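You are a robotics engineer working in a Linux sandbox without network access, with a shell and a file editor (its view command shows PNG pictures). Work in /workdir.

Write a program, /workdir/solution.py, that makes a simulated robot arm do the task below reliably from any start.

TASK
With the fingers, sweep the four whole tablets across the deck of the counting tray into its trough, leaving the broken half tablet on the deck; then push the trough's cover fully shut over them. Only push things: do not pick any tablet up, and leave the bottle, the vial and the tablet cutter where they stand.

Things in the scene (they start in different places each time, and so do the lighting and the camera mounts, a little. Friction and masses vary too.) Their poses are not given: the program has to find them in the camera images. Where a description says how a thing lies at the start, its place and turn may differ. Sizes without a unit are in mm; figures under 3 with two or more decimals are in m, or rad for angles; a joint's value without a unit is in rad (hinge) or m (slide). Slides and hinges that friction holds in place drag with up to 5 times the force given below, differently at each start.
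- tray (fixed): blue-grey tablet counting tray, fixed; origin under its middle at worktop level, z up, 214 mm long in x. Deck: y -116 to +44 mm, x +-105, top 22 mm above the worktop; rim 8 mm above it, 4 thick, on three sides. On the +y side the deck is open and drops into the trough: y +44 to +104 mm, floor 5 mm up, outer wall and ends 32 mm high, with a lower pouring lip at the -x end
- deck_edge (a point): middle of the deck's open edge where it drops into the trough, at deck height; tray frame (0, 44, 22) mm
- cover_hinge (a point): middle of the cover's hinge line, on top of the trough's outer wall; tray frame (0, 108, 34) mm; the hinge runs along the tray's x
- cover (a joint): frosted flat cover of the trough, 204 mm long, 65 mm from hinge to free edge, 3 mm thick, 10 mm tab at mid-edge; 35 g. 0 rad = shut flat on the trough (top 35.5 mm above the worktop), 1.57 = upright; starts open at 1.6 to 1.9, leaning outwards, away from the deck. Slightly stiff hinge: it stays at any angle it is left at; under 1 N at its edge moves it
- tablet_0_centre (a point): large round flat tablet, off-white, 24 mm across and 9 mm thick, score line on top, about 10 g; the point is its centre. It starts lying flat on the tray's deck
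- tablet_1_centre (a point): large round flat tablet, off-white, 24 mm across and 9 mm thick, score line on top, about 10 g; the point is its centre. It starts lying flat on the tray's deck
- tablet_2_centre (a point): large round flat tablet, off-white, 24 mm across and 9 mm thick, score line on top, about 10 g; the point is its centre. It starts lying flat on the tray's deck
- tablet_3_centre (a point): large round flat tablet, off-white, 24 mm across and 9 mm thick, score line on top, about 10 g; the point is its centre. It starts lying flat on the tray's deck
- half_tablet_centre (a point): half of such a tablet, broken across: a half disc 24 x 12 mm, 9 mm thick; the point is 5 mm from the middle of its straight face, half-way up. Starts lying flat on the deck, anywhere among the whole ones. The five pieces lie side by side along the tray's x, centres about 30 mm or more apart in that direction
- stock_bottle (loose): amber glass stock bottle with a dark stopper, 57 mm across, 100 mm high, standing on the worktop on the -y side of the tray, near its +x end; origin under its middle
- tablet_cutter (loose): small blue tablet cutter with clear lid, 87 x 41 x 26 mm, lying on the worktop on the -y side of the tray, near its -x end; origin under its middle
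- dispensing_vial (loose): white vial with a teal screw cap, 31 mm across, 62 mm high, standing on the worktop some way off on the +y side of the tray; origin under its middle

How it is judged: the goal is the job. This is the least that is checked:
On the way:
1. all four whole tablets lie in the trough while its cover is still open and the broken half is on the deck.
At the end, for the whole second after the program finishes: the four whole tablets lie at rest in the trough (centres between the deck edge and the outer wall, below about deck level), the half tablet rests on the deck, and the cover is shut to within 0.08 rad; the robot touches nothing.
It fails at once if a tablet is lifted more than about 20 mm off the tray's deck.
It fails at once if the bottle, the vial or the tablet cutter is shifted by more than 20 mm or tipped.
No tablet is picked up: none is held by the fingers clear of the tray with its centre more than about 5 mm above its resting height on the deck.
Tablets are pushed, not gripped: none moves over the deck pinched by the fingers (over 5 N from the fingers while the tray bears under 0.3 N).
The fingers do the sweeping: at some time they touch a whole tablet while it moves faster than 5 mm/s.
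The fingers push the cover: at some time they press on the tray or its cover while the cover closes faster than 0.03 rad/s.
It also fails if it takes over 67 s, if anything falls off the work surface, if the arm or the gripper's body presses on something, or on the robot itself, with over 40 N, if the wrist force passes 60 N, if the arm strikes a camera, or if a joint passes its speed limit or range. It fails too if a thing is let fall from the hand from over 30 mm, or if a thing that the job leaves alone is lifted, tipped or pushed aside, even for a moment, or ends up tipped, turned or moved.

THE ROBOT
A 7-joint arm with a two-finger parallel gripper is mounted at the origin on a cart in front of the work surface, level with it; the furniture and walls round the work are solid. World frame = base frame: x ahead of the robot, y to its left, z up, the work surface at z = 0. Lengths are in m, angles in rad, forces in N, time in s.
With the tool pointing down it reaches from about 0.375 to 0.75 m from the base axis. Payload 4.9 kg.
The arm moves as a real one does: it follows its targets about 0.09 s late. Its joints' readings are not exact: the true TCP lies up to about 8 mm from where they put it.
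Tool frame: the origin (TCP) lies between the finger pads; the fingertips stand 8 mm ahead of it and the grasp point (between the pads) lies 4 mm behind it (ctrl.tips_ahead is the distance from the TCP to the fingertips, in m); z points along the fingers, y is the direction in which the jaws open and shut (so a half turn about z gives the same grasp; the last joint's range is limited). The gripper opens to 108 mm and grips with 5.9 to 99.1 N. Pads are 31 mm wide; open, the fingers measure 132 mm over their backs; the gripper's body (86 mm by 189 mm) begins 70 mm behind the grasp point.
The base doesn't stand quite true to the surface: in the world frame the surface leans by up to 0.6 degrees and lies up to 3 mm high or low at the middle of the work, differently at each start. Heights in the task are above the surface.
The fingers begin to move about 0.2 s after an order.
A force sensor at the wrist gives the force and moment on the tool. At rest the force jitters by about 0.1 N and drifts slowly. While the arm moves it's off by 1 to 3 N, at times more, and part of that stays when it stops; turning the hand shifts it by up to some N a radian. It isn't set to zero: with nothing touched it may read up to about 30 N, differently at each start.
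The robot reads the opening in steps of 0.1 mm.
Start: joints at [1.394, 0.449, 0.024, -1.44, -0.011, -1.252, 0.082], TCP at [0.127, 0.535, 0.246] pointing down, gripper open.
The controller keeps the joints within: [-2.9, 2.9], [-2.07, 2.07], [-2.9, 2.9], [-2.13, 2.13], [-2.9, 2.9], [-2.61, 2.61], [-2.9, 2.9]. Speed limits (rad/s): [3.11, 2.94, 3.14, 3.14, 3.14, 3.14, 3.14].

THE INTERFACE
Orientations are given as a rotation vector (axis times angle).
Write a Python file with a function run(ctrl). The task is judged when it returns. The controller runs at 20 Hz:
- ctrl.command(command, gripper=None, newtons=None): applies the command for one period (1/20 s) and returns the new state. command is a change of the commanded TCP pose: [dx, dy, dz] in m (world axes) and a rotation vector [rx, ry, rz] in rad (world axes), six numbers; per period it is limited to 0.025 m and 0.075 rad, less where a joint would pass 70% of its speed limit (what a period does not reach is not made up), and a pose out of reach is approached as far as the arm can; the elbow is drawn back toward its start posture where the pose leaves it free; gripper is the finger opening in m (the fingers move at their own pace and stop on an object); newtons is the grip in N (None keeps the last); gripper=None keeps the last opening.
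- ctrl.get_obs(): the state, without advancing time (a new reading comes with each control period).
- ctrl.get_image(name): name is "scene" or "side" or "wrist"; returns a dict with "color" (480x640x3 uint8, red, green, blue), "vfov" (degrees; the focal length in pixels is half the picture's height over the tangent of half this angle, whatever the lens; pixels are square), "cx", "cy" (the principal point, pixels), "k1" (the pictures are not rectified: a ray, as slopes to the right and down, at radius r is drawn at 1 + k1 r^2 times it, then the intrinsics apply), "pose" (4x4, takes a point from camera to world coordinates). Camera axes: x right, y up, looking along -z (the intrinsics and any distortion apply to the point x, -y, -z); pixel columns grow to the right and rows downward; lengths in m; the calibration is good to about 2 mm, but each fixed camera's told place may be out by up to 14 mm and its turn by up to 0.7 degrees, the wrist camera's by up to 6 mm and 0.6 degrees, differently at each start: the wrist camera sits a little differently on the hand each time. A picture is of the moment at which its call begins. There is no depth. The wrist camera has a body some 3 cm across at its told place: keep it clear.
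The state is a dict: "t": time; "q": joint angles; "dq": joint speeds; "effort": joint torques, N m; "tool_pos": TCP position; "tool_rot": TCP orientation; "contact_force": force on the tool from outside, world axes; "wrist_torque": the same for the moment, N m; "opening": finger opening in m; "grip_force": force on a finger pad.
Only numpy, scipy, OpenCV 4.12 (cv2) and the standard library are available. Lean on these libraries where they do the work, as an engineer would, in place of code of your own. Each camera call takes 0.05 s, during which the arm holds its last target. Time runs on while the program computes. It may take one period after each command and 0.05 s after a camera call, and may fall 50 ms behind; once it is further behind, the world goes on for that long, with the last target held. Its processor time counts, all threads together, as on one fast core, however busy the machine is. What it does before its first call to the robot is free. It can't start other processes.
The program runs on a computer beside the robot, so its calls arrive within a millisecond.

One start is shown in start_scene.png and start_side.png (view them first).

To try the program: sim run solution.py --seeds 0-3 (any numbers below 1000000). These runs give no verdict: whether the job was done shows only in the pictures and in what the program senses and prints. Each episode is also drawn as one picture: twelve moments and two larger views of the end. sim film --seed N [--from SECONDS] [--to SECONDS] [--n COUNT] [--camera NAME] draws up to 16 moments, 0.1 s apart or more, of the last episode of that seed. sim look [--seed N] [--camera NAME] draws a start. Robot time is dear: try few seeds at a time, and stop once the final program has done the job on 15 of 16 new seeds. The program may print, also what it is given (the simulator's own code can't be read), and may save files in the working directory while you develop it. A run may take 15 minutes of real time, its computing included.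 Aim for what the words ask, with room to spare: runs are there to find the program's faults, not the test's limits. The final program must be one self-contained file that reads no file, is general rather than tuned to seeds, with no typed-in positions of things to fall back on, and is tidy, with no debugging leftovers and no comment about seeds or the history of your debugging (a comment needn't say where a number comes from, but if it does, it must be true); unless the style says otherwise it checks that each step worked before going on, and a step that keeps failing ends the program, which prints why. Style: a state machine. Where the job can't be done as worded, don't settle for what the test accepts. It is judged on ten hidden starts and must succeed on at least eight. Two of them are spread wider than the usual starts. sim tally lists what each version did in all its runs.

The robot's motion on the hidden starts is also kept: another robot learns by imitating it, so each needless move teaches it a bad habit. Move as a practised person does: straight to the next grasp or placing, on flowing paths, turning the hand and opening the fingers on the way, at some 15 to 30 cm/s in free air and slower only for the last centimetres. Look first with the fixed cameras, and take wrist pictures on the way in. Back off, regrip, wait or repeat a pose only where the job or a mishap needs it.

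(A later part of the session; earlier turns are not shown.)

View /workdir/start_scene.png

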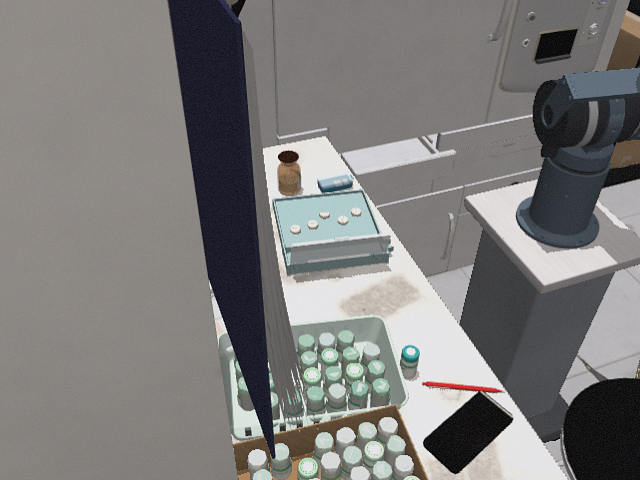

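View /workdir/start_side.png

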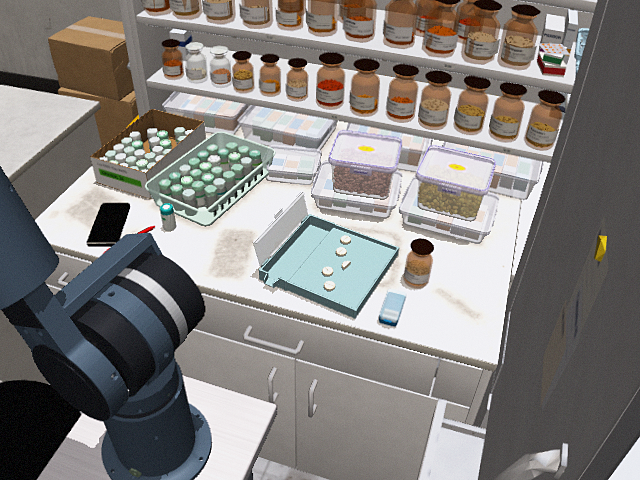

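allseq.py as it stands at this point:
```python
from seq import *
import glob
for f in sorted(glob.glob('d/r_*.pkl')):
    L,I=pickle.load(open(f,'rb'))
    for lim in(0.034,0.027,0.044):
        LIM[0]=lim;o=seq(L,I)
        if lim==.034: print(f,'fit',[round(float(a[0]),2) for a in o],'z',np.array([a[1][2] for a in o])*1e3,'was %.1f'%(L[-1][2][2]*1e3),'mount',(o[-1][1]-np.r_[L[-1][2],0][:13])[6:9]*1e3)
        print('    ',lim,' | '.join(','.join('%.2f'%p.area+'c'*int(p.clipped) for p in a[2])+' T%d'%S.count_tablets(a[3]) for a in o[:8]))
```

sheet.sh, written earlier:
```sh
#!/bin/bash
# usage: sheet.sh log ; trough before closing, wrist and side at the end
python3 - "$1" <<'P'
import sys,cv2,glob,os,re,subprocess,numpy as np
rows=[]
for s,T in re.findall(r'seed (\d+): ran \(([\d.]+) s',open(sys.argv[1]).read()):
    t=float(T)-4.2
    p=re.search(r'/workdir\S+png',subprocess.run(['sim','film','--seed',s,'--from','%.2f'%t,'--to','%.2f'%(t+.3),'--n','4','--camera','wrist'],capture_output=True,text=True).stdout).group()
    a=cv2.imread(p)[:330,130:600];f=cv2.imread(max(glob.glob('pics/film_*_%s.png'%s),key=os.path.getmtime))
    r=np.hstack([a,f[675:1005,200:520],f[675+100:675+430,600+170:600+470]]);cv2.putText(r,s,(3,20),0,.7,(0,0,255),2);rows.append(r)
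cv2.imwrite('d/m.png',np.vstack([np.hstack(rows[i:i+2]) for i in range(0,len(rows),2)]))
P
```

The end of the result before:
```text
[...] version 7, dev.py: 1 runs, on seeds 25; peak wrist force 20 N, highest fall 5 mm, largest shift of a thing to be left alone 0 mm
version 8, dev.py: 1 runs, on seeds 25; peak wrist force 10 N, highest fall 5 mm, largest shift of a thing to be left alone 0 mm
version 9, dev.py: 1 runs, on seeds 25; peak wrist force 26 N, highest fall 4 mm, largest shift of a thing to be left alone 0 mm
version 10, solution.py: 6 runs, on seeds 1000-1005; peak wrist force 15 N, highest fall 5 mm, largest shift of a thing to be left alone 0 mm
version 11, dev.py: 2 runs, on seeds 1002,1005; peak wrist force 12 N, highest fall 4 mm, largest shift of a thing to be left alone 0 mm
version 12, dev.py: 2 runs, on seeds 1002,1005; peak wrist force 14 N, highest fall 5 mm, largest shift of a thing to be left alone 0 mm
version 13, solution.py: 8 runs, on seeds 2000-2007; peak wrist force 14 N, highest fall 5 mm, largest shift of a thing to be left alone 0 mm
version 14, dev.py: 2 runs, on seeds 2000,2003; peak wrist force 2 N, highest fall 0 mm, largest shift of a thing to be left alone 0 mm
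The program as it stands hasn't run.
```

```bash
cd /workdir; sed -n 288,422p solution.py; cat seq.py
```

```bash
cd /workdir; python3 allseq.py | grep -v '0.027\|0.044'
```

```text
            best = np.clip(contrast, -0.5, 0.5).sum(1).argmax()
            points.append(edges[:, :3])
            found.append(find_steps(-view.brightness, tried[best], normals, 2)[0])
            directions.append(normals)
        points, found, normals = map(np.vstack, (points, found, directions))

        def misfit(state):
            return ((view.project(self.camera_in_tool(view, state), points) - found)
                    * normals).sum(1)

        state = self.solve(self.state, self.covariance, misfit, 10.0)[0]
        state, covariance, errors = self.solve(state, self.covariance, misfit, 0.8)
        if np.mean(abs(errors) < 1.0) < 0.75 or abs(state[6:9]).max() > 0.012:
            return False
        self.state, self.covariance = state, covariance
        return True

    def recentre(self, view):
        """Move the tray to where a high wrist picture shows it; True if it was found."""
        grid = np.arange(-0.2, 0.2, 0.005)
        view.mask_hand(self.camera_in_tool(view, self.state), self.tip)
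        place = search_tray(view, self.camera_in_tray(view, self.state), grid, grid, [0.0], 0.0)
        if place is None:
            return False
        self.state[:2] = apply(self.tray, (place[0], place[1], 0))[:2]
        self.covariance[:6], self.covariance[:, :6] = 0, 0
        self.covariance[:6, :6] = np.diag(self.SPREAD[:6] ** 2)
        return True

    def worktop_tint(self, view):
        """The usual tint just outside the tray."""
        around = tray_outline(0.0)[:, :3] * [1.15, 1.15, 1]
        pixels = view.project(self.camera_in_tray(view, self.state), around)[None]
        visible = sample(view.unhidden, pixels) > 250
        return np.median(sample(view.tint, pixels)[visible]) if visible.any() else 0.0

    def fit_tray(self, view, reaches):
        """Fit the tray's outline, searching ever fewer pixels; returns the share matched."""
        view.mask_hand(self.camera_in_tool(view, self.state), self.tip)
        # Unlike the tint, this mixes linearly in a blurred edge, so the edge is not biased.
        colour = (view.tint - self.worktop_tint(view)) * view.brightness
        state, prior = self.state, self.covariance + np.diag(self.DRIFT ** 2)
        outline = tray_outline(self.camera_in_tray(view, state)[0, 3])
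        for reach in reaches:
            pixels, normals = view.project_edges(self.camera_in_tray(view, state), outline)
            found, _ = (find_steps(view.tint, pixels, normals, reach, 2.0) if reach > 2
                        else find_steps(colour, pixels, normals, reach))
            inside, outside = found - 3 * normals, found + 3 * normals
            ends = np.stack([inside, outside])
            usable = (sample(view.unhidden, ends) > 250).all(0)
            usable &= np.subtract(*sample(view.tint, ends)) > 0.015
            if usable.sum() < 15:
                return 0.0
            points, found, normals = outline[usable, :3], found[usable], normals[usable]

            def misfit(trial):
                return ((view.project(self.camera_in_tray(view, trial), points) - found)
                        * normals).sum(1)

            state, covariance, errors = self.solve(state, prior, misfit, reach / 2.5)
        matched = abs(errors) < 1.5
        if matched.mean() < 0.7:
            return 0.0
        self.state, self.covariance = state, covariance
        return matched.sum() / len(outline)

    def pieces(self, view, pale_limit):
        """The pale pieces in sight: those on the deck, and those in the trough."""
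        cell, level = 0.001, DECK_Z + TABLET_THICKNESS / 2
        xs, ys = np.arange(-0.101, 0.1015, cell), np.arange(-0.112, 0.101, cell)
        camera = self.camera_in_tray(view, self.state)
        tint, visible = view.rectify(camera, xs, ys, level)
        if not visible.any():
            return [], []
        # Glare bleaches the tray, so a piece must also be paler than what surrounds it.
        tint[~visible] = np.median(tint[visible])
        around = cv2.morphologyEx(tint, cv2.MORPH_CLOSE, np.ones((35, 35), np.uint8))
        pale = (tint < np.minimum(pale_limit, 0.55 * around)).astype(np.uint8)
        speck = np.ones((3, 3), np.uint8)
        pale = cv2.morphologyEx(pale, cv2.MORPH_OPEN, speck)
        hidden = cv2.dilate((~visible).astype(np.uint8), speck) > 0
        count, labels, stats, centres = cv2.connectedComponentsWithStats(pale)
        deck, trough = [], []
        for label in range(1, count):
            xy = np.array([xs[0], ys[0]]) + centres[label, ::-1] * cell
            slant = np.linalg.norm(xy - camera[:2, 3]) / (camera[2, 3] - level)
            whole_area = TABLET_RADIUS * (np.pi * TABLET_RADIUS + 2 * TABLET_THICKNESS * slant)
            area = stats[label, cv2.CC_STAT_AREA] * cell ** 2 / whole_area
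            length = stats[label, cv2.CC_STAT_HEIGHT] * cell / (2 * TABLET_RADIUS)
            if area > 0.15:
                piece = Piece(xy, area, length, hidden[labels == label].any())
                (deck if xy[1] < DECK_EDGE_Y else trough).append(piece)
        return deck, trough


def is_whole(piece):
    return piece.area > 0.69


def count_tablets(trough):
    """Tablets in the trough, where touching ones show as one patch."""
    return sum(max(1, round(piece.area / 0.85), round(piece.length)) for piece in trough)


# ---------------------------------------------------------------- motion

class Arm:
    """Steers the downward-pointing hand, as (x, y, z, yaw) of the TCP in the world.

    A reference runs along straight legs; the arm is sent its moving average, so legs
    flow into one another."""

    def __init__(self, ctrl):
        self.ctrl = ctrl
        self.obs = ctrl.get_obs()
        yaw = Rotation.from_rotvec(self.obs["tool_rot"]).as_euler("ZYX")[0]
        self.reference = np.r_[self.obs["tool_pos"], yaw]
        self.sent = self.reference.copy()
        self.recent = deque([self.reference] * SMOOTHING, SMOOTHING)
        self.velocity = np.zeros(3)
        self.opening = None
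        self.rest_force = np.array(self.obs["contact_force"])
        self.force_limit = BUMP_FORCE

    @property
    def force(self):
        return self.obs["contact_force"] - self.rest_force

    def tick(self):
        self.recent.append(self.reference)
        target = np.mean(self.recent, axis=0)
        dx, dy, dz, turn = target - self.sent
        obs = self.ctrl.command([dx, dy, dz, 0.0, 0.0, turn], gripper=self.opening)
        self.velocity = (obs["tool_pos"] - self.obs["tool_pos"]) / (obs["t"] - self.obs["t"])
        self.obs, self.sent = obs, target
from off import *
import sys
def vel(L,t):
    T=np.array([l[0]['t'] for l in L]);i=np.searchsorted(T,t+1e-6)-1
    return (L[i][0]['tool_pos']-L[i-1][0]['tool_pos'])/(T[i]-T[i-1])
LIM=[0.034]
def seq(L,I):
    W=[i for i in I if i['name']=='wrist'];s=W[0]['state'][0];e=S.Estimate(s[0],s[1],s[5],.008);out=[];cal=False
    for w in W:
        v=S.View(Fake(w),'',vel(L,w['obs']['t']))
        if w['tag']=='survey':
            cal=cal or e.fit_fingers(v);e.recentre(v);q=e.fit_tray(v,(12,5,2))
        else: q=e.fit_tray(v,(7,2))
        out.append((q,e.state.copy(),*e.pieces(v,LIM[0]),v.velocity,S.apply(np.linalg.inv(e.tray),w['obs']['tool_pos']-[0,0,.008])))
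    return out
if __name__=='__main__':
  for f in sys.argv[1:]:
    L,I=pickle.load(open(f,'rb'));o=seq(L,I);print(f)
    for q,s,d,t,v,p in o[:7]: print('   %.2f'%q,s[:6]*1e3,s[9:]*1e3,'v',(v*1e3).round(),'local z %.1f'%((s[2]-s[4]*p[0]+s[3]*p[1])*1e3),len(d),len(t))
```

```text
d/r_376816.pkl fit [0.96, 0.42, 0.35, 0.43, 0.53, 0.39, 0.47] z [0.8 0.9 0.9 0.9 1.  1.  1.1] was 1.1 mount [ 0. -0.  0.]
     0.034 1.06,0.62,1.09,1.09,1.10 T0 | 0.90c,1.05 T0 | 0.96 T0 | 0.94c T1 | 0.92c T2 | 0.96,0.55 T3 | 0.54 T4
d/r_383071.pkl fit [0.95, 1.0, 1.0] z [4.  3.5 3.4] was 3.5 mount [ 0. -0.  0.]
     0.034 0.56,0.97,0.98,0.95,0.97 T0 | 0.58,0.98,0.98,0.96,0.97 T0 | 0.55,0.97,0.99,0.97,0.97 T1
d/r_385908.pkl fit [0.92, 0.39, 0.32, 0.43, 0.36, 0.37, 0.46] z [-2.1 -2.2 -2.2 -2.3 -2.  -1.9 -1.9] was -1.9 mount [ 0. -0. -0.]
     0.034 0.82,0.92,0.91,0.49,0.91 T0 | 0.25c,0.91 T0 | 0.89c T0 | 0.91,0.48 T1 | 0.85c,0.49 T2 | 0.91,0.50 T2 | 0.47 T4
d/r_387238.pkl fit [0.98, 0.36, 0.41, 0.52, 0.4, 0.54] z [1.1 1.1 1.1 1.1 1.  1. ] was 0.8 mount [-0. -0.  0.]
     0.034 0.55,0.98,1.01,0.99,0.98 T0 | 0.95 T0 | 0.34c T1 | 0.40c T2 | 0.30c T3 | 0.56 T4
d/r_388357.pkl fit [0.92, 0.54, 0.46, 0.52, 0.36, 0.39, 0.35] z [0.5 0.7 0.7 0.6 0.5 0.4 0.2] was 0.1 mount [-0. -0.  0.]
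     0.034 0.94,0.95,0.96,0.98,0.47 T0 | 0.50c,0.96,0.51 T0 | 0.93,0.50 T0 | 0.30c,0.50 T1 | 0.22c,0.53 T2 | 0.23c T3 | 0.42c T4
d/r_389441.pkl fit [0.91, 0.48, 0.53, 0.62, 0.41, 0.54] z [-0.6 -0.6 -0.7 -0.8 -0.9 -1. ] was -0.8 mount [-0.  -0.   0.1]
     0.034 0.93,0.94,0.96,0.97,0.56 T0 | 0.25c,0.93,0.50 T0 | 0.25c,0.56 T1 | 0.24c,0.55 T2 | 0.28c,0.39c T3 | 0.52c T4
d/r_406738.pkl fit [0.92, 0.48, 0.5, 0.87, 0.48, 0.53, 0.38, 0.87, 0.42, 0.4, 0.6] z [2.  1.9 1.6 1.5 1.5 1.5 1.5 1.6 1.6 1.6 1.7] was 1.6 mount [-0. -0.  0.]
     0.034 0.96,0.98,0.99,1.00,0.52 T0 | 0.93,0.54 T0 | 0.30c,0.94,0.54 T0 | 0.96,0.98,1.00,1.00,0.52 T0 | 0.95,0.55 T0 | 0.46c,0.53 T1 | 0.38c,0.52 T2 | 0.98,1.00,0.51 T2
d/r_409902.pkl fit [0.95, 0.99, 1.0] z [-1.6 -2.4 -2.2] was -2.2 mount [-0. -0.  0.]
     0.034 0.93,0.95,0.96,0.98,0.49 T0 | 0.94,0.97,0.97,0.98,0.50 T0 | 0.96,0.97,1.01,1.01,0.48 T0
d/r_412731.pkl fit [1.0, 0.36, 0.41, 0.53, 0.41, 0.53] z [3.1 3.3 3.3 3.3 3.3 3. ] was 3.0 mount [-0. -0.  0.]
     0.034 0.93,0.51,0.91,0.91,0.90 T0 | 0.20c,0.91 T0 | 0.38c T1 | 0.36c T2 | 0.41c,0.52c T3 | 0.53 T4
d/r_422696.pkl fit [0.96, 0.37, 0.51, 0.37, 0.4, 0.52] z [-2.1 -1.8 -1.7 -1.8 -1.8 -2. ] was -2.0 mount [ 0.  0. -0.]
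     0.034 0.93,0.95,0.95,0.51,0.95 T0 | 0.93 T0 | 0.28c,0.51 T1 | 0.32c,0.51 T2 | 0.26c,0.50 T3 | 0.48 T4
```

```bash
cd /workdir; sed -i 's/piece.area > 0.69/piece.area > 0.73/; s/piece.area \/ 0.85/piece.area \/ 0.9/' solution.py
cat > t1.py <<'E'
from seq import *
import cv2
L,I=pickle.load(open('d/r_383071.pkl','rb'))
o=seq(L,I);print(o[2][3])
W=[i for i in I if i['name']=='wrist']
v=S.View(Fake(W[2]),'',vel(L,W[2]['obs']['t']))
im=Fake(W[2]).get_image('')['color'][...,::-1]
t=cv2.applyColorMap(np.clip(v.tint*2500,0,255).astype(np.uint8),cv2.COLORMAP_TURBO)
cv2.imwrite('d/m.png',np.hstack([im,t]))
E
python3 t1.py; python3 allseq.py | grep '0.034 '
```

View /workdir/d/m.png

```text
[Piece(xy=array([0.1, 0.1]), area=np.float64(0.225139924874768), length=np.float64(0.9583333333333333), clipped=np.False_)]
     0.034 1.06,0.62,1.09,1.09,1.10 T0 | 0.90c,1.05 T0 | 0.96 T0 | 0.94c T1 | 0.92c T2 | 0.96,0.55 T3 | 0.54 T4
     0.034 0.56,0.97,0.98,0.95,0.97 T0 | 0.58,0.98,0.98,0.96,0.97 T0 | 0.55,0.97,0.99,0.97,0.97 T1
     0.034 0.82,0.92,0.91,0.49,0.91 T0 | 0.25c,0.91 T0 | 0.89c T0 | 0.91,0.48 T1 | 0.85c,0.49 T2 | 0.91,0.50 T2 | 0.47 T4
     0.034 0.55,0.98,1.01,0.99,0.98 T0 | 0.95 T0 | 0.34c T1 | 0.40c T2 | 0.30c T3 | 0.56 T4
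     0.034 0.94,0.95,0.96,0.98,0.47 T0 | 0.50c,0.96,0.51 T0 | 0.93,0.50 T0 | 0.30c,0.50 T1 | 0.22c,0.53 T2 | 0.23c T3 | 0.42c T4
     0.034 0.93,0.94,0.96,0.97,0.56 T0 | 0.25c,0.93,0.50 T0 | 0.25c,0.56 T1 | 0.24c,0.55 T2 | 0.28c,0.39c T3 | 0.52c T4
     0.034 0.96,0.98,0.99,1.00,0.52 T0 | 0.93,0.54 T0 | 0.30c,0.94,0.54 T0 | 0.96,0.98,1.00,1.00,0.52 T0 | 0.95,0.55 T0 | 0.46c,0.53 T1 | 0.38c,0.52 T2 | 0.98,1.00,0.51 T2
     0.034 0.93,0.95,0.96,0.98,0.49 T0 | 0.94,0.97,0.97,0.98,0.50 T0 | 0.96,0.97,1.01,1.01,0.48 T0
     0.034 0.93,0.51,0.91,0.91,0.90 T0 | 0.20c,0.91 T0 | 0.38c T1 | 0.36c T2 | 0.41c,0.52c T3 | 0.53 T4
     0.034 0.93,0.95,0.95,0.51,0.95 T0 | 0.93 T0 | 0.28c,0.51 T1 | 0.32c,0.51 T2 | 0.26c,0.50 T3 | 0.48 T4
```

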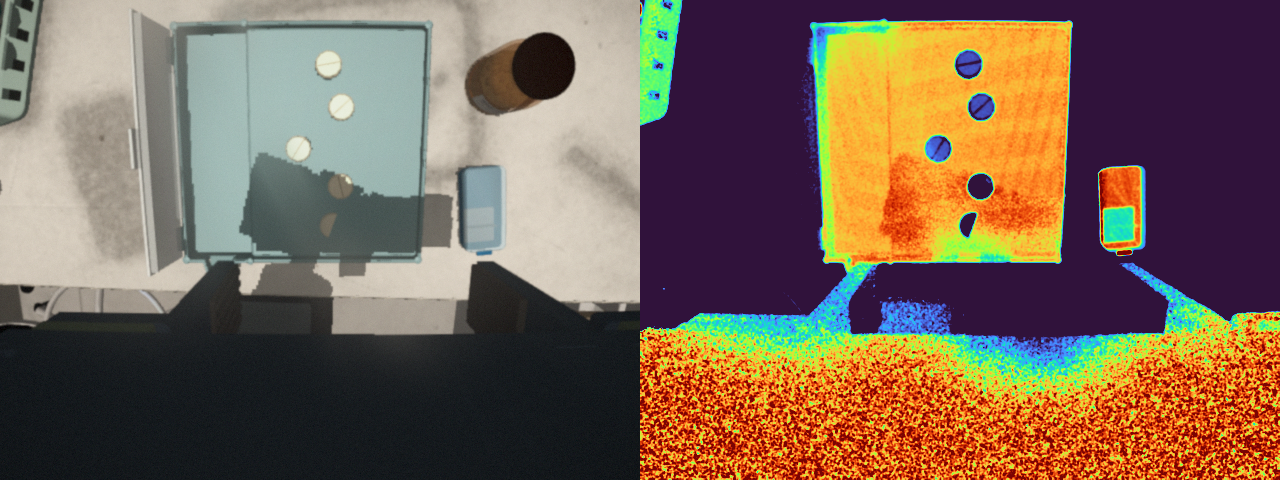

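```bash
cd /workdir; python3 - <<'E'
s=open('solution.py').read()
old="""            if area > 0.15:
                piece = Piece(xy, area, length, hidden[labels == label].any())
                (deck if xy[1] < DECK_EDGE_Y else trough).append(piece)
"""
new="""            clipped = hidden[labels == label].any()
            if area > (0.15 if clipped else 0.28):
                (deck if xy[1] < DECK_EDGE_Y else trough).append(Piece(xy, area, length, clipped))
"""
assert old in s
open('solution.py','w').write(s.replace(old,new))
E
python3 allseq.py | grep '0.034 '; awk 'length>100' solution.py; python3 -m pyflakes solution.py 2>&1 | head
sim run solution.py --seeds 2000,2003 > d/v.txt; grep -v -e drawn -e printed d/v.txt; ./sheet.sh d/v.txt
```

View /workdir/d/m.png

```text
     0.034 1.06,0.62,1.09,1.09,1.10 T0 | 0.90c,1.05 T0 | 0.96 T0 | 0.94c T1 | 0.92c T2 | 0.96,0.55 T3 | 0.54 T4
     0.034 0.56,0.97,0.98,0.95,0.97 T0 | 0.58,0.98,0.98,0.96,0.97 T0 | 0.55,0.97,0.99,0.97,0.97 T0
     0.034 0.82,0.92,0.91,0.49,0.91 T0 | 0.25c,0.91 T0 | 0.89c T0 | 0.91,0.48 T1 | 0.85c,0.49 T2 | 0.91,0.50 T2 | 0.47 T4
     0.034 0.55,0.98,1.01,0.99,0.98 T0 | 0.95 T0 | 0.34c T1 | 0.40c T2 | 0.30c T3 | 0.56 T4
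     0.034 0.94,0.95,0.96,0.98,0.47 T0 | 0.50c,0.96,0.51 T0 | 0.93,0.50 T0 | 0.30c,0.50 T1 | 0.22c,0.53 T2 | 0.23c T3 | 0.42c T4
     0.034 0.93,0.94,0.96,0.97,0.56 T0 | 0.25c,0.93,0.50 T0 | 0.25c,0.56 T1 | 0.24c,0.55 T2 | 0.28c,0.39c T3 | 0.52c T4
     0.034 0.96,0.98,0.99,1.00,0.52 T0 | 0.93,0.54 T0 | 0.30c,0.94,0.54 T0 | 0.96,0.98,1.00,1.00,0.52 T0 | 0.95,0.55 T0 | 0.46c,0.53 T1 | 0.38c,0.52 T2 | 0.98,1.00,0.51 T2
     0.034 0.93,0.95,0.96,0.98,0.49 T0 | 0.94,0.97,0.97,0.98,0.50 T0 | 0.96,0.97,1.01,1.01,0.48 T0
     0.034 0.93,0.51,0.91,0.91,0.90 T0 | 0.20c,0.91 T0 | 0.38c T1 | 0.36c T2 | 0.41c,0.52c T3 | 0.53 T4
     0.034 0.93,0.95,0.95,0.51,0.95 T0 | 0.93 T0 | 0.28c,0.51 T1 | 0.32c,0.51 T2 | 0.26c,0.50 T3 | 0.48 T4
seed 2000: ran (14.15 s)
  peaks (forces smoothed over 0.04 s; joint_speed as a share of its limit): {'wrist_N': 10.25, 'joint_speed': 0.22}
    Done: four tablets in the trough, the half on the deck, the cover shut.
seed 2003: ran (13.85 s)
  peaks (forces smoothed over 0.04 s; joint_speed as a share of its limit): {'wrist_N': 8.41, 'joint_speed': 0.22}
    Done: four tablets in the trough, the half on the deck, the cover shut.
2 run
```

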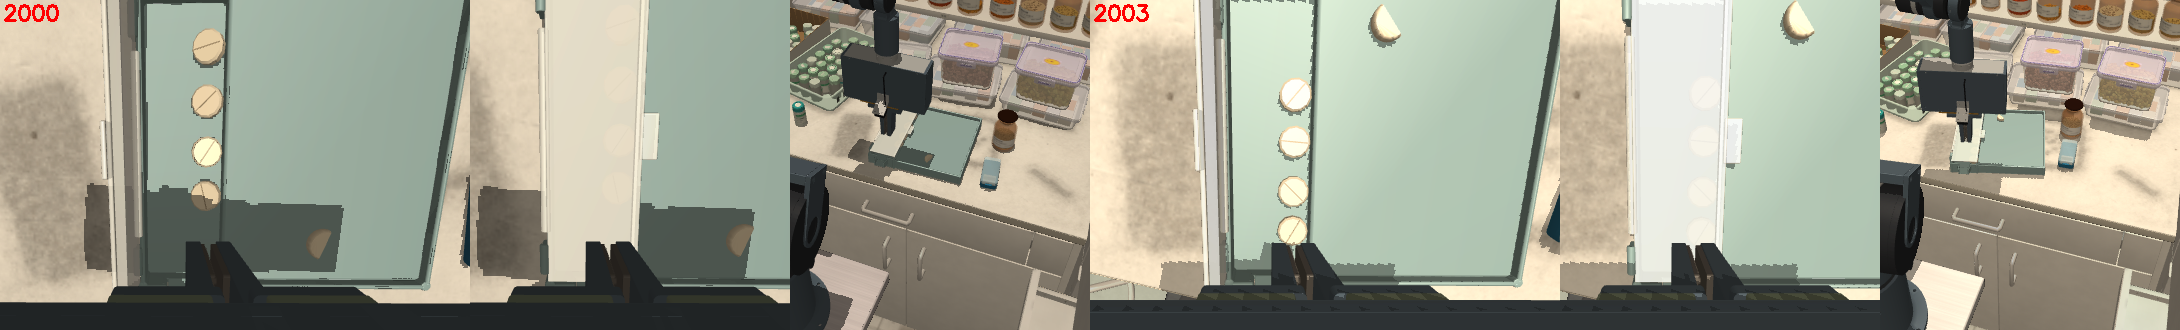

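```bash
cd /workdir; cp solution.py d/solution_v3.py; sim run solution.py --seeds 3000-3007 > d/v.txt; grep -v -e drawn -e printed d/v.txt; ./sheet.sh d/v.txt
```

View /workdir/d/m.png

```text
seed 3000: ran (13.7 s)
  peaks (forces smoothed over 0.04 s; joint_speed as a share of its limit): {'wrist_N': 9.47, 'joint_speed': 0.22}
    Done: four tablets in the trough, the half on the deck, the cover shut.
seed 3001: ran (13.8 s)
  peaks (forces smoothed over 0.04 s; joint_speed as a share of its limit): {'wrist_N': 15.22, 'joint_speed': 0.22}
    Done: four tablets in the trough, the half on the deck, the cover shut.
seed 3002: ran (13.45 s)
  peaks (forces smoothed over 0.04 s; joint_speed as a share of its limit): {'wrist_N': 13.85, 'joint_speed': 0.24}
    Done: four tablets in the trough, the half on the deck, the cover shut.
seed 3003: ran (13.8 s)
  peaks (forces smoothed over 0.04 s; joint_speed as a share of its limit): {'wrist_N': 13.02, 'joint_speed': 0.22}
    Done: four tablets in the trough, the half on the deck, the cover shut.
seed 3004: ran (13.5 s)
  peaks (forces smoothed over 0.04 s; joint_speed as a share of its limit): {'wrist_N': 14.5, 'joint_speed': 0.22}
    Done: four tablets in the trough, the half on the deck, the cover shut.
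seed 3005: ran (13.5 s)
  peaks (forces smoothed over 0.04 s; joint_speed as a share of its limit): {'wrist_N': 10.76, 'joint_speed': 0.23}
    Done: four tablets in the trough, the half on the deck, the cover shut.
seed 3006: ran (13.4 s)
  peaks (forces smoothed over 0.04 s; joint_speed as a share of its limit): {'wrist_N': 14.47, 'joint_speed': 0.21}
    Done: four tablets in the trough, the half on the deck, the cover shut.
seed 3007: ran (13.65 s)
  peaks (forces smoothed over 0.04 s; joint_speed as a share of its limit): {'wrist_N': 9.23, 'joint_speed': 0.22}
    Done: four tablets in the trough, the half on the deck, the cover shut.
8 run
```

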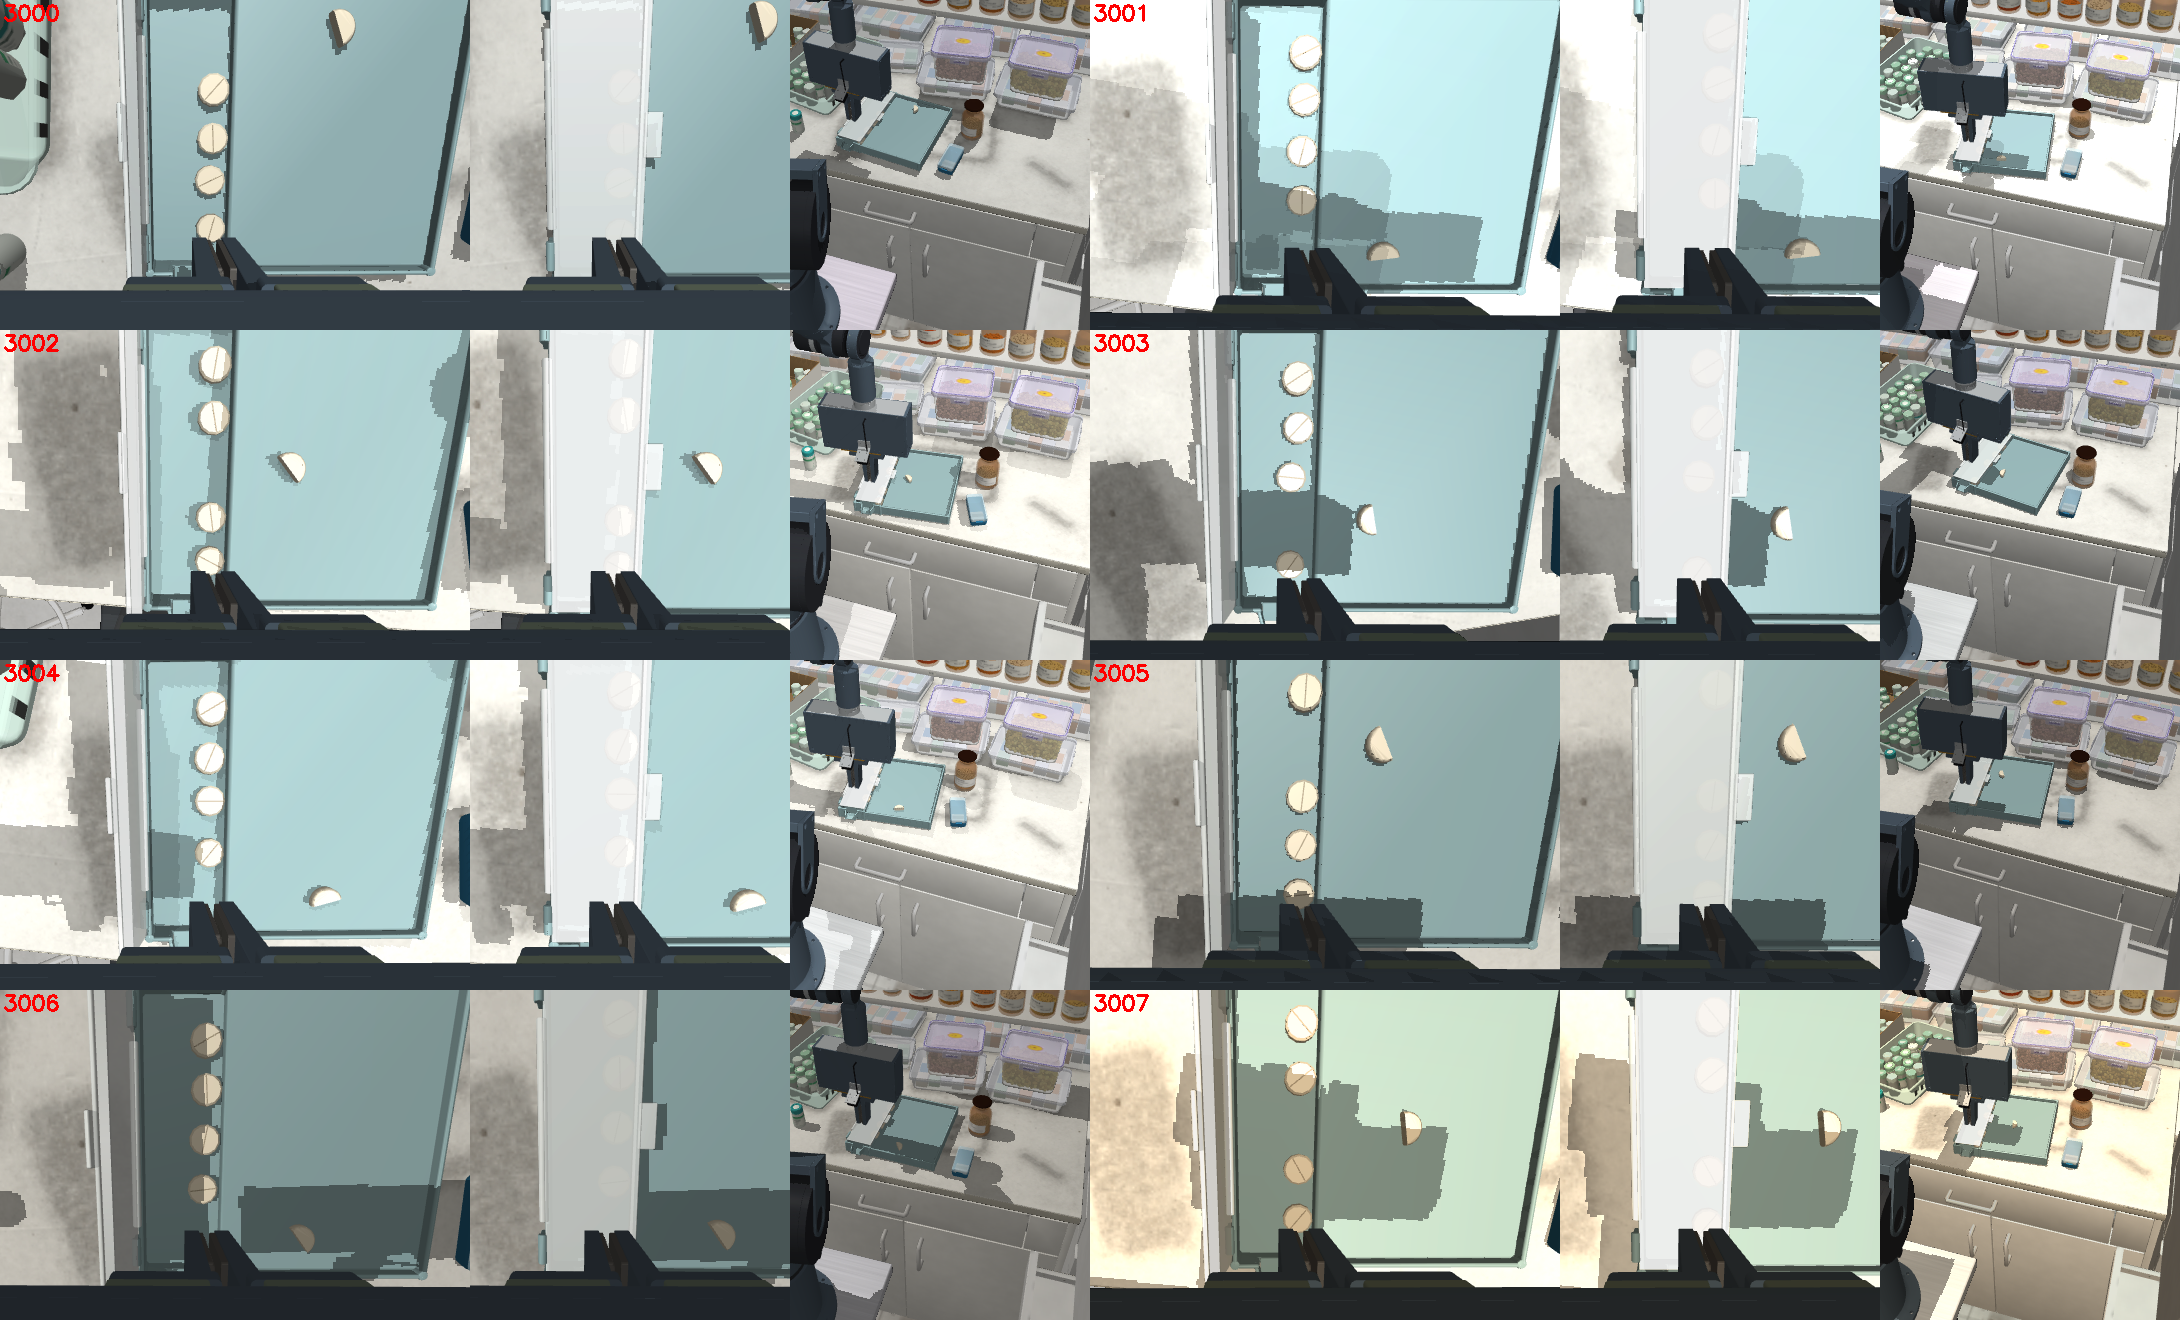

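```bash
cd /workdir; sim run solution.py --seeds 3008-3015 > d/v2.txt; grep -v -e drawn -e printed d/v2.txt; ./sheet.sh d/v2.txt; sim tally | tail -3
```

View /workdir/d/m.png

```text
seed 3008: ran (14.05 s)
  peaks (forces smoothed over 0.04 s; joint_speed as a share of its limit): {'wrist_N': 9.88, 'joint_speed': 0.21}
    Done: four tablets in the trough, the half on the deck, the cover shut.
seed 3009: ran (13.3 s)
  peaks (forces smoothed over 0.04 s; joint_speed as a share of its limit): {'wrist_N': 8.94, 'joint_speed': 0.2}
    Done: four tablets in the trough, the half on the deck, the cover shut.
seed 3010: ran (14.1 s)
  peaks (forces smoothed over 0.04 s; joint_speed as a share of its limit): {'wrist_N': 13.05, 'joint_speed': 0.21}
    Done: four tablets in the trough, the half on the deck, the cover shut.
seed 3011: ran (14.3 s)
  peaks (forces smoothed over 0.04 s; joint_speed as a share of its limit): {'wrist_N': 13.78, 'joint_speed': 0.21}
    Done: four tablets in the trough, the half on the deck, the cover shut.
seed 3012: ran (14.1 s)
  peaks (forces smoothed over 0.04 s; joint_speed as a share of its limit): {'wrist_N': 11.13, 'joint_speed': 0.22}
    Done: four tablets in the trough, the half on the deck, the cover shut.
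seed 3013: ran (14.1 s)
  peaks (forces smoothed over 0.04 s; joint_speed as a share of its limit): {'wrist_N': 8.64, 'joint_speed': 0.2}
    Done: four tablets in the trough, the half on the deck, the cover shut.
seed 3014: ran (13.6 s)
  peaks (forces smoothed over 0.04 s; joint_speed as a share of its limit): {'wrist_N': 12.22, 'joint_speed': 0.2}
    Done: four tablets in the trough, the half on the deck, the cover shut.
seed 3015: ran (13.7 s)
  peaks (forces smoothed over 0.04 s; joint_speed as a share of its limit): {'wrist_N': 13.75, 'joint_speed': 0.21}
    Done: four tablets in the trough, the half on the deck, the cover shut.
8 run
version 13, solution.py: 8 runs, on seeds 2000-2007; peak wrist force 14 N, highest fall 5 mm, largest shift of a thing to be left alone 0 mm
version 14, dev.py: 2 runs, on seeds 2000,2003; peak wrist force 2 N, highest fall 0 mm, largest shift of a thing to be left alone 0 mm
version 15, solution.py as it stands: 18 runs, on seeds 2000,2003,3000-3015; peak wrist force 15 N, highest fall 5 mm, largest shift of a thing to be left alone 0 mm
```

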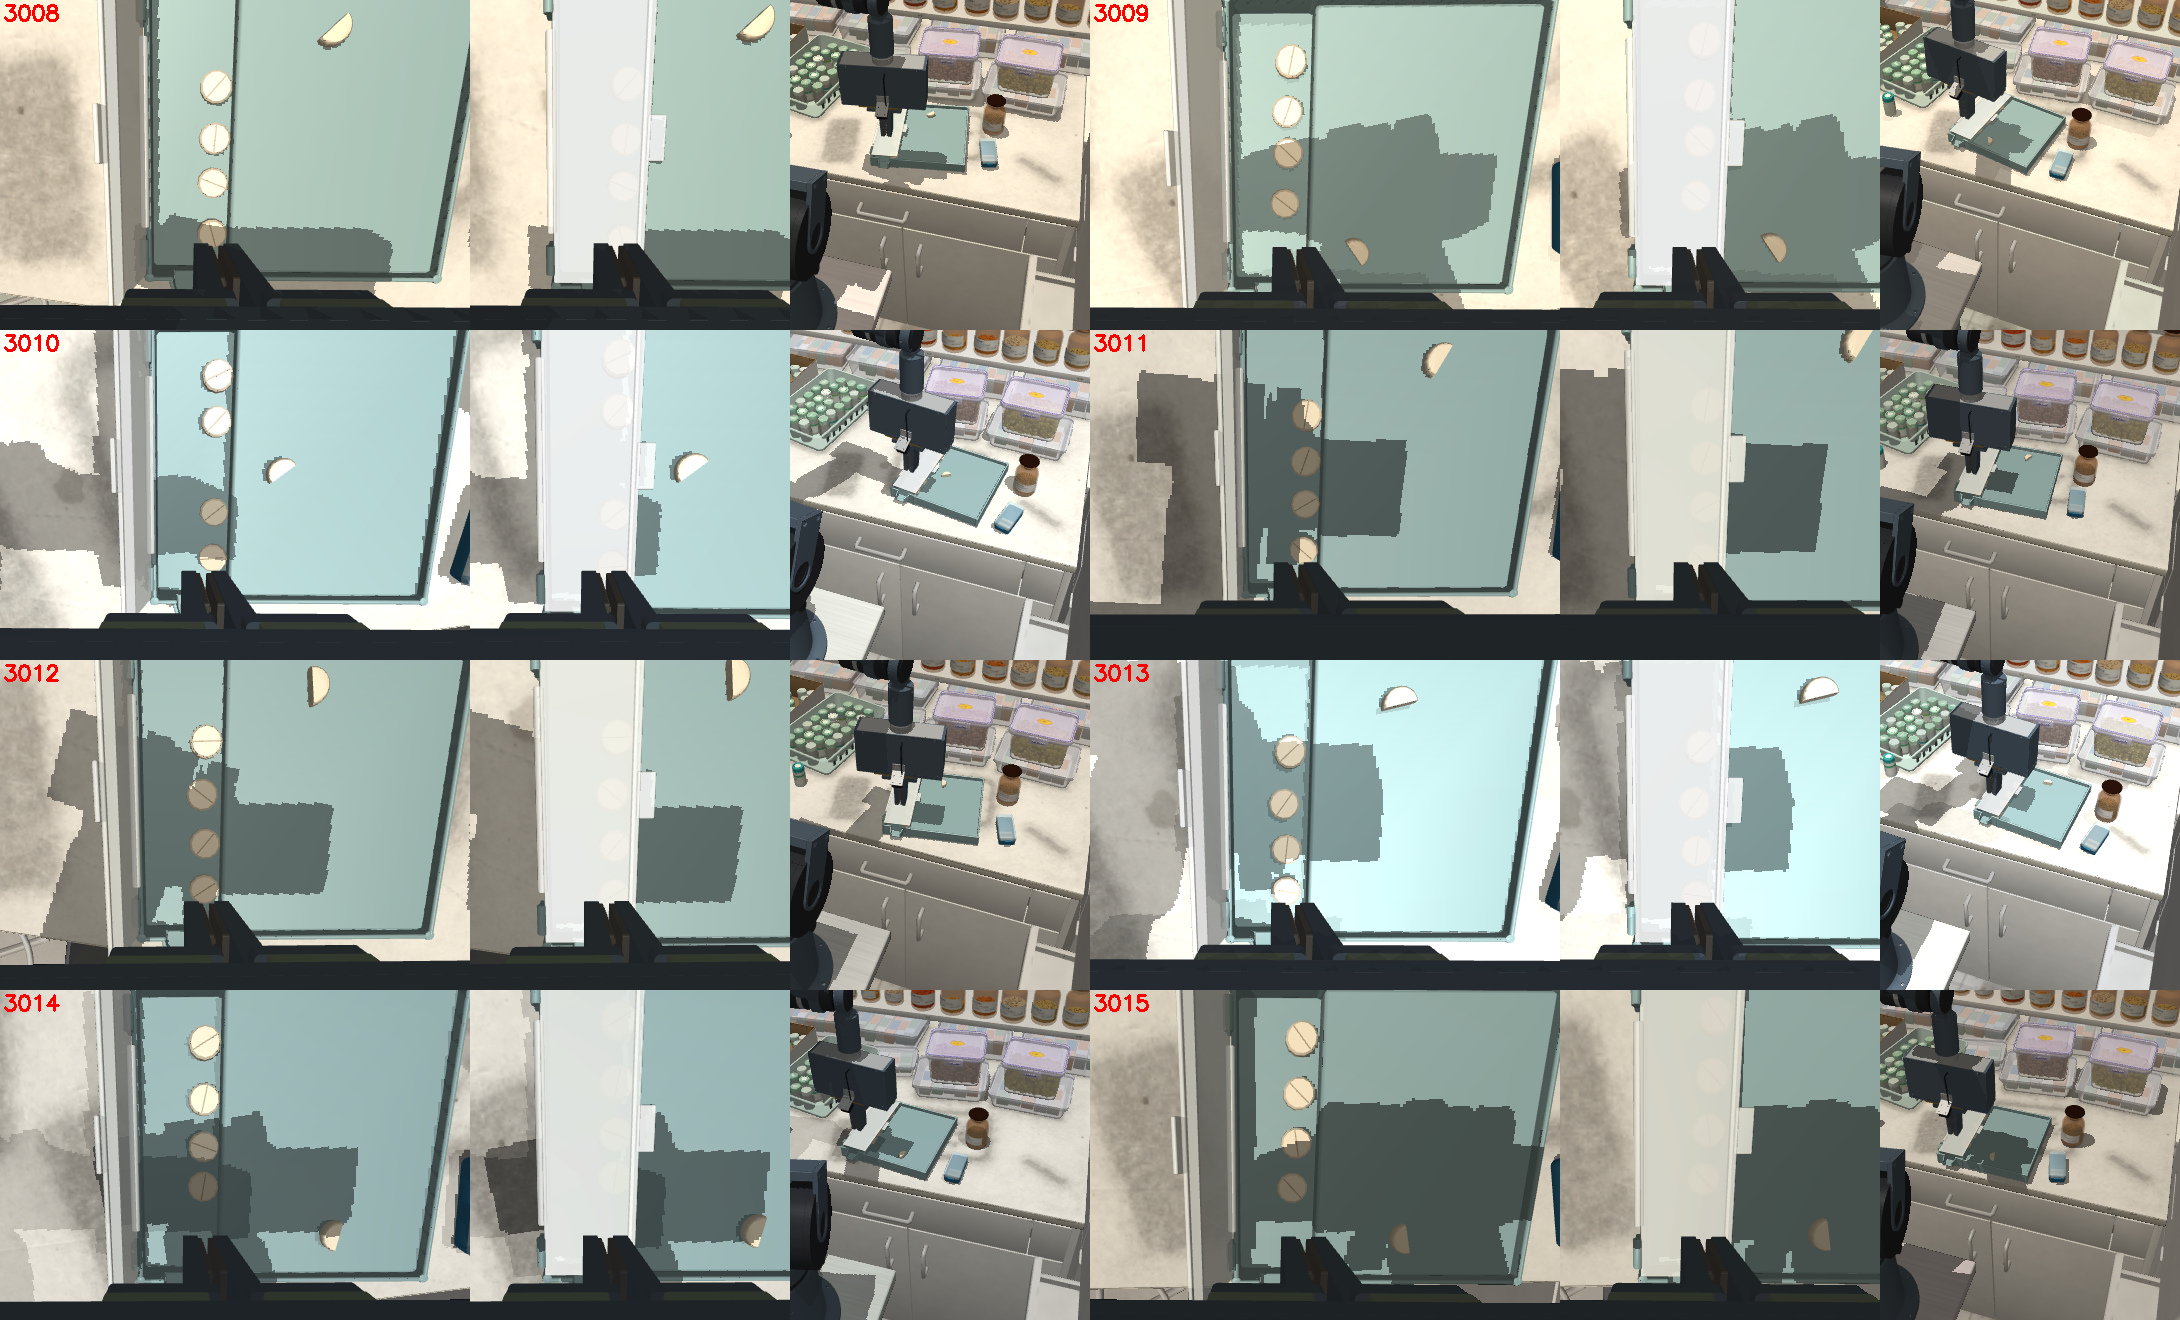

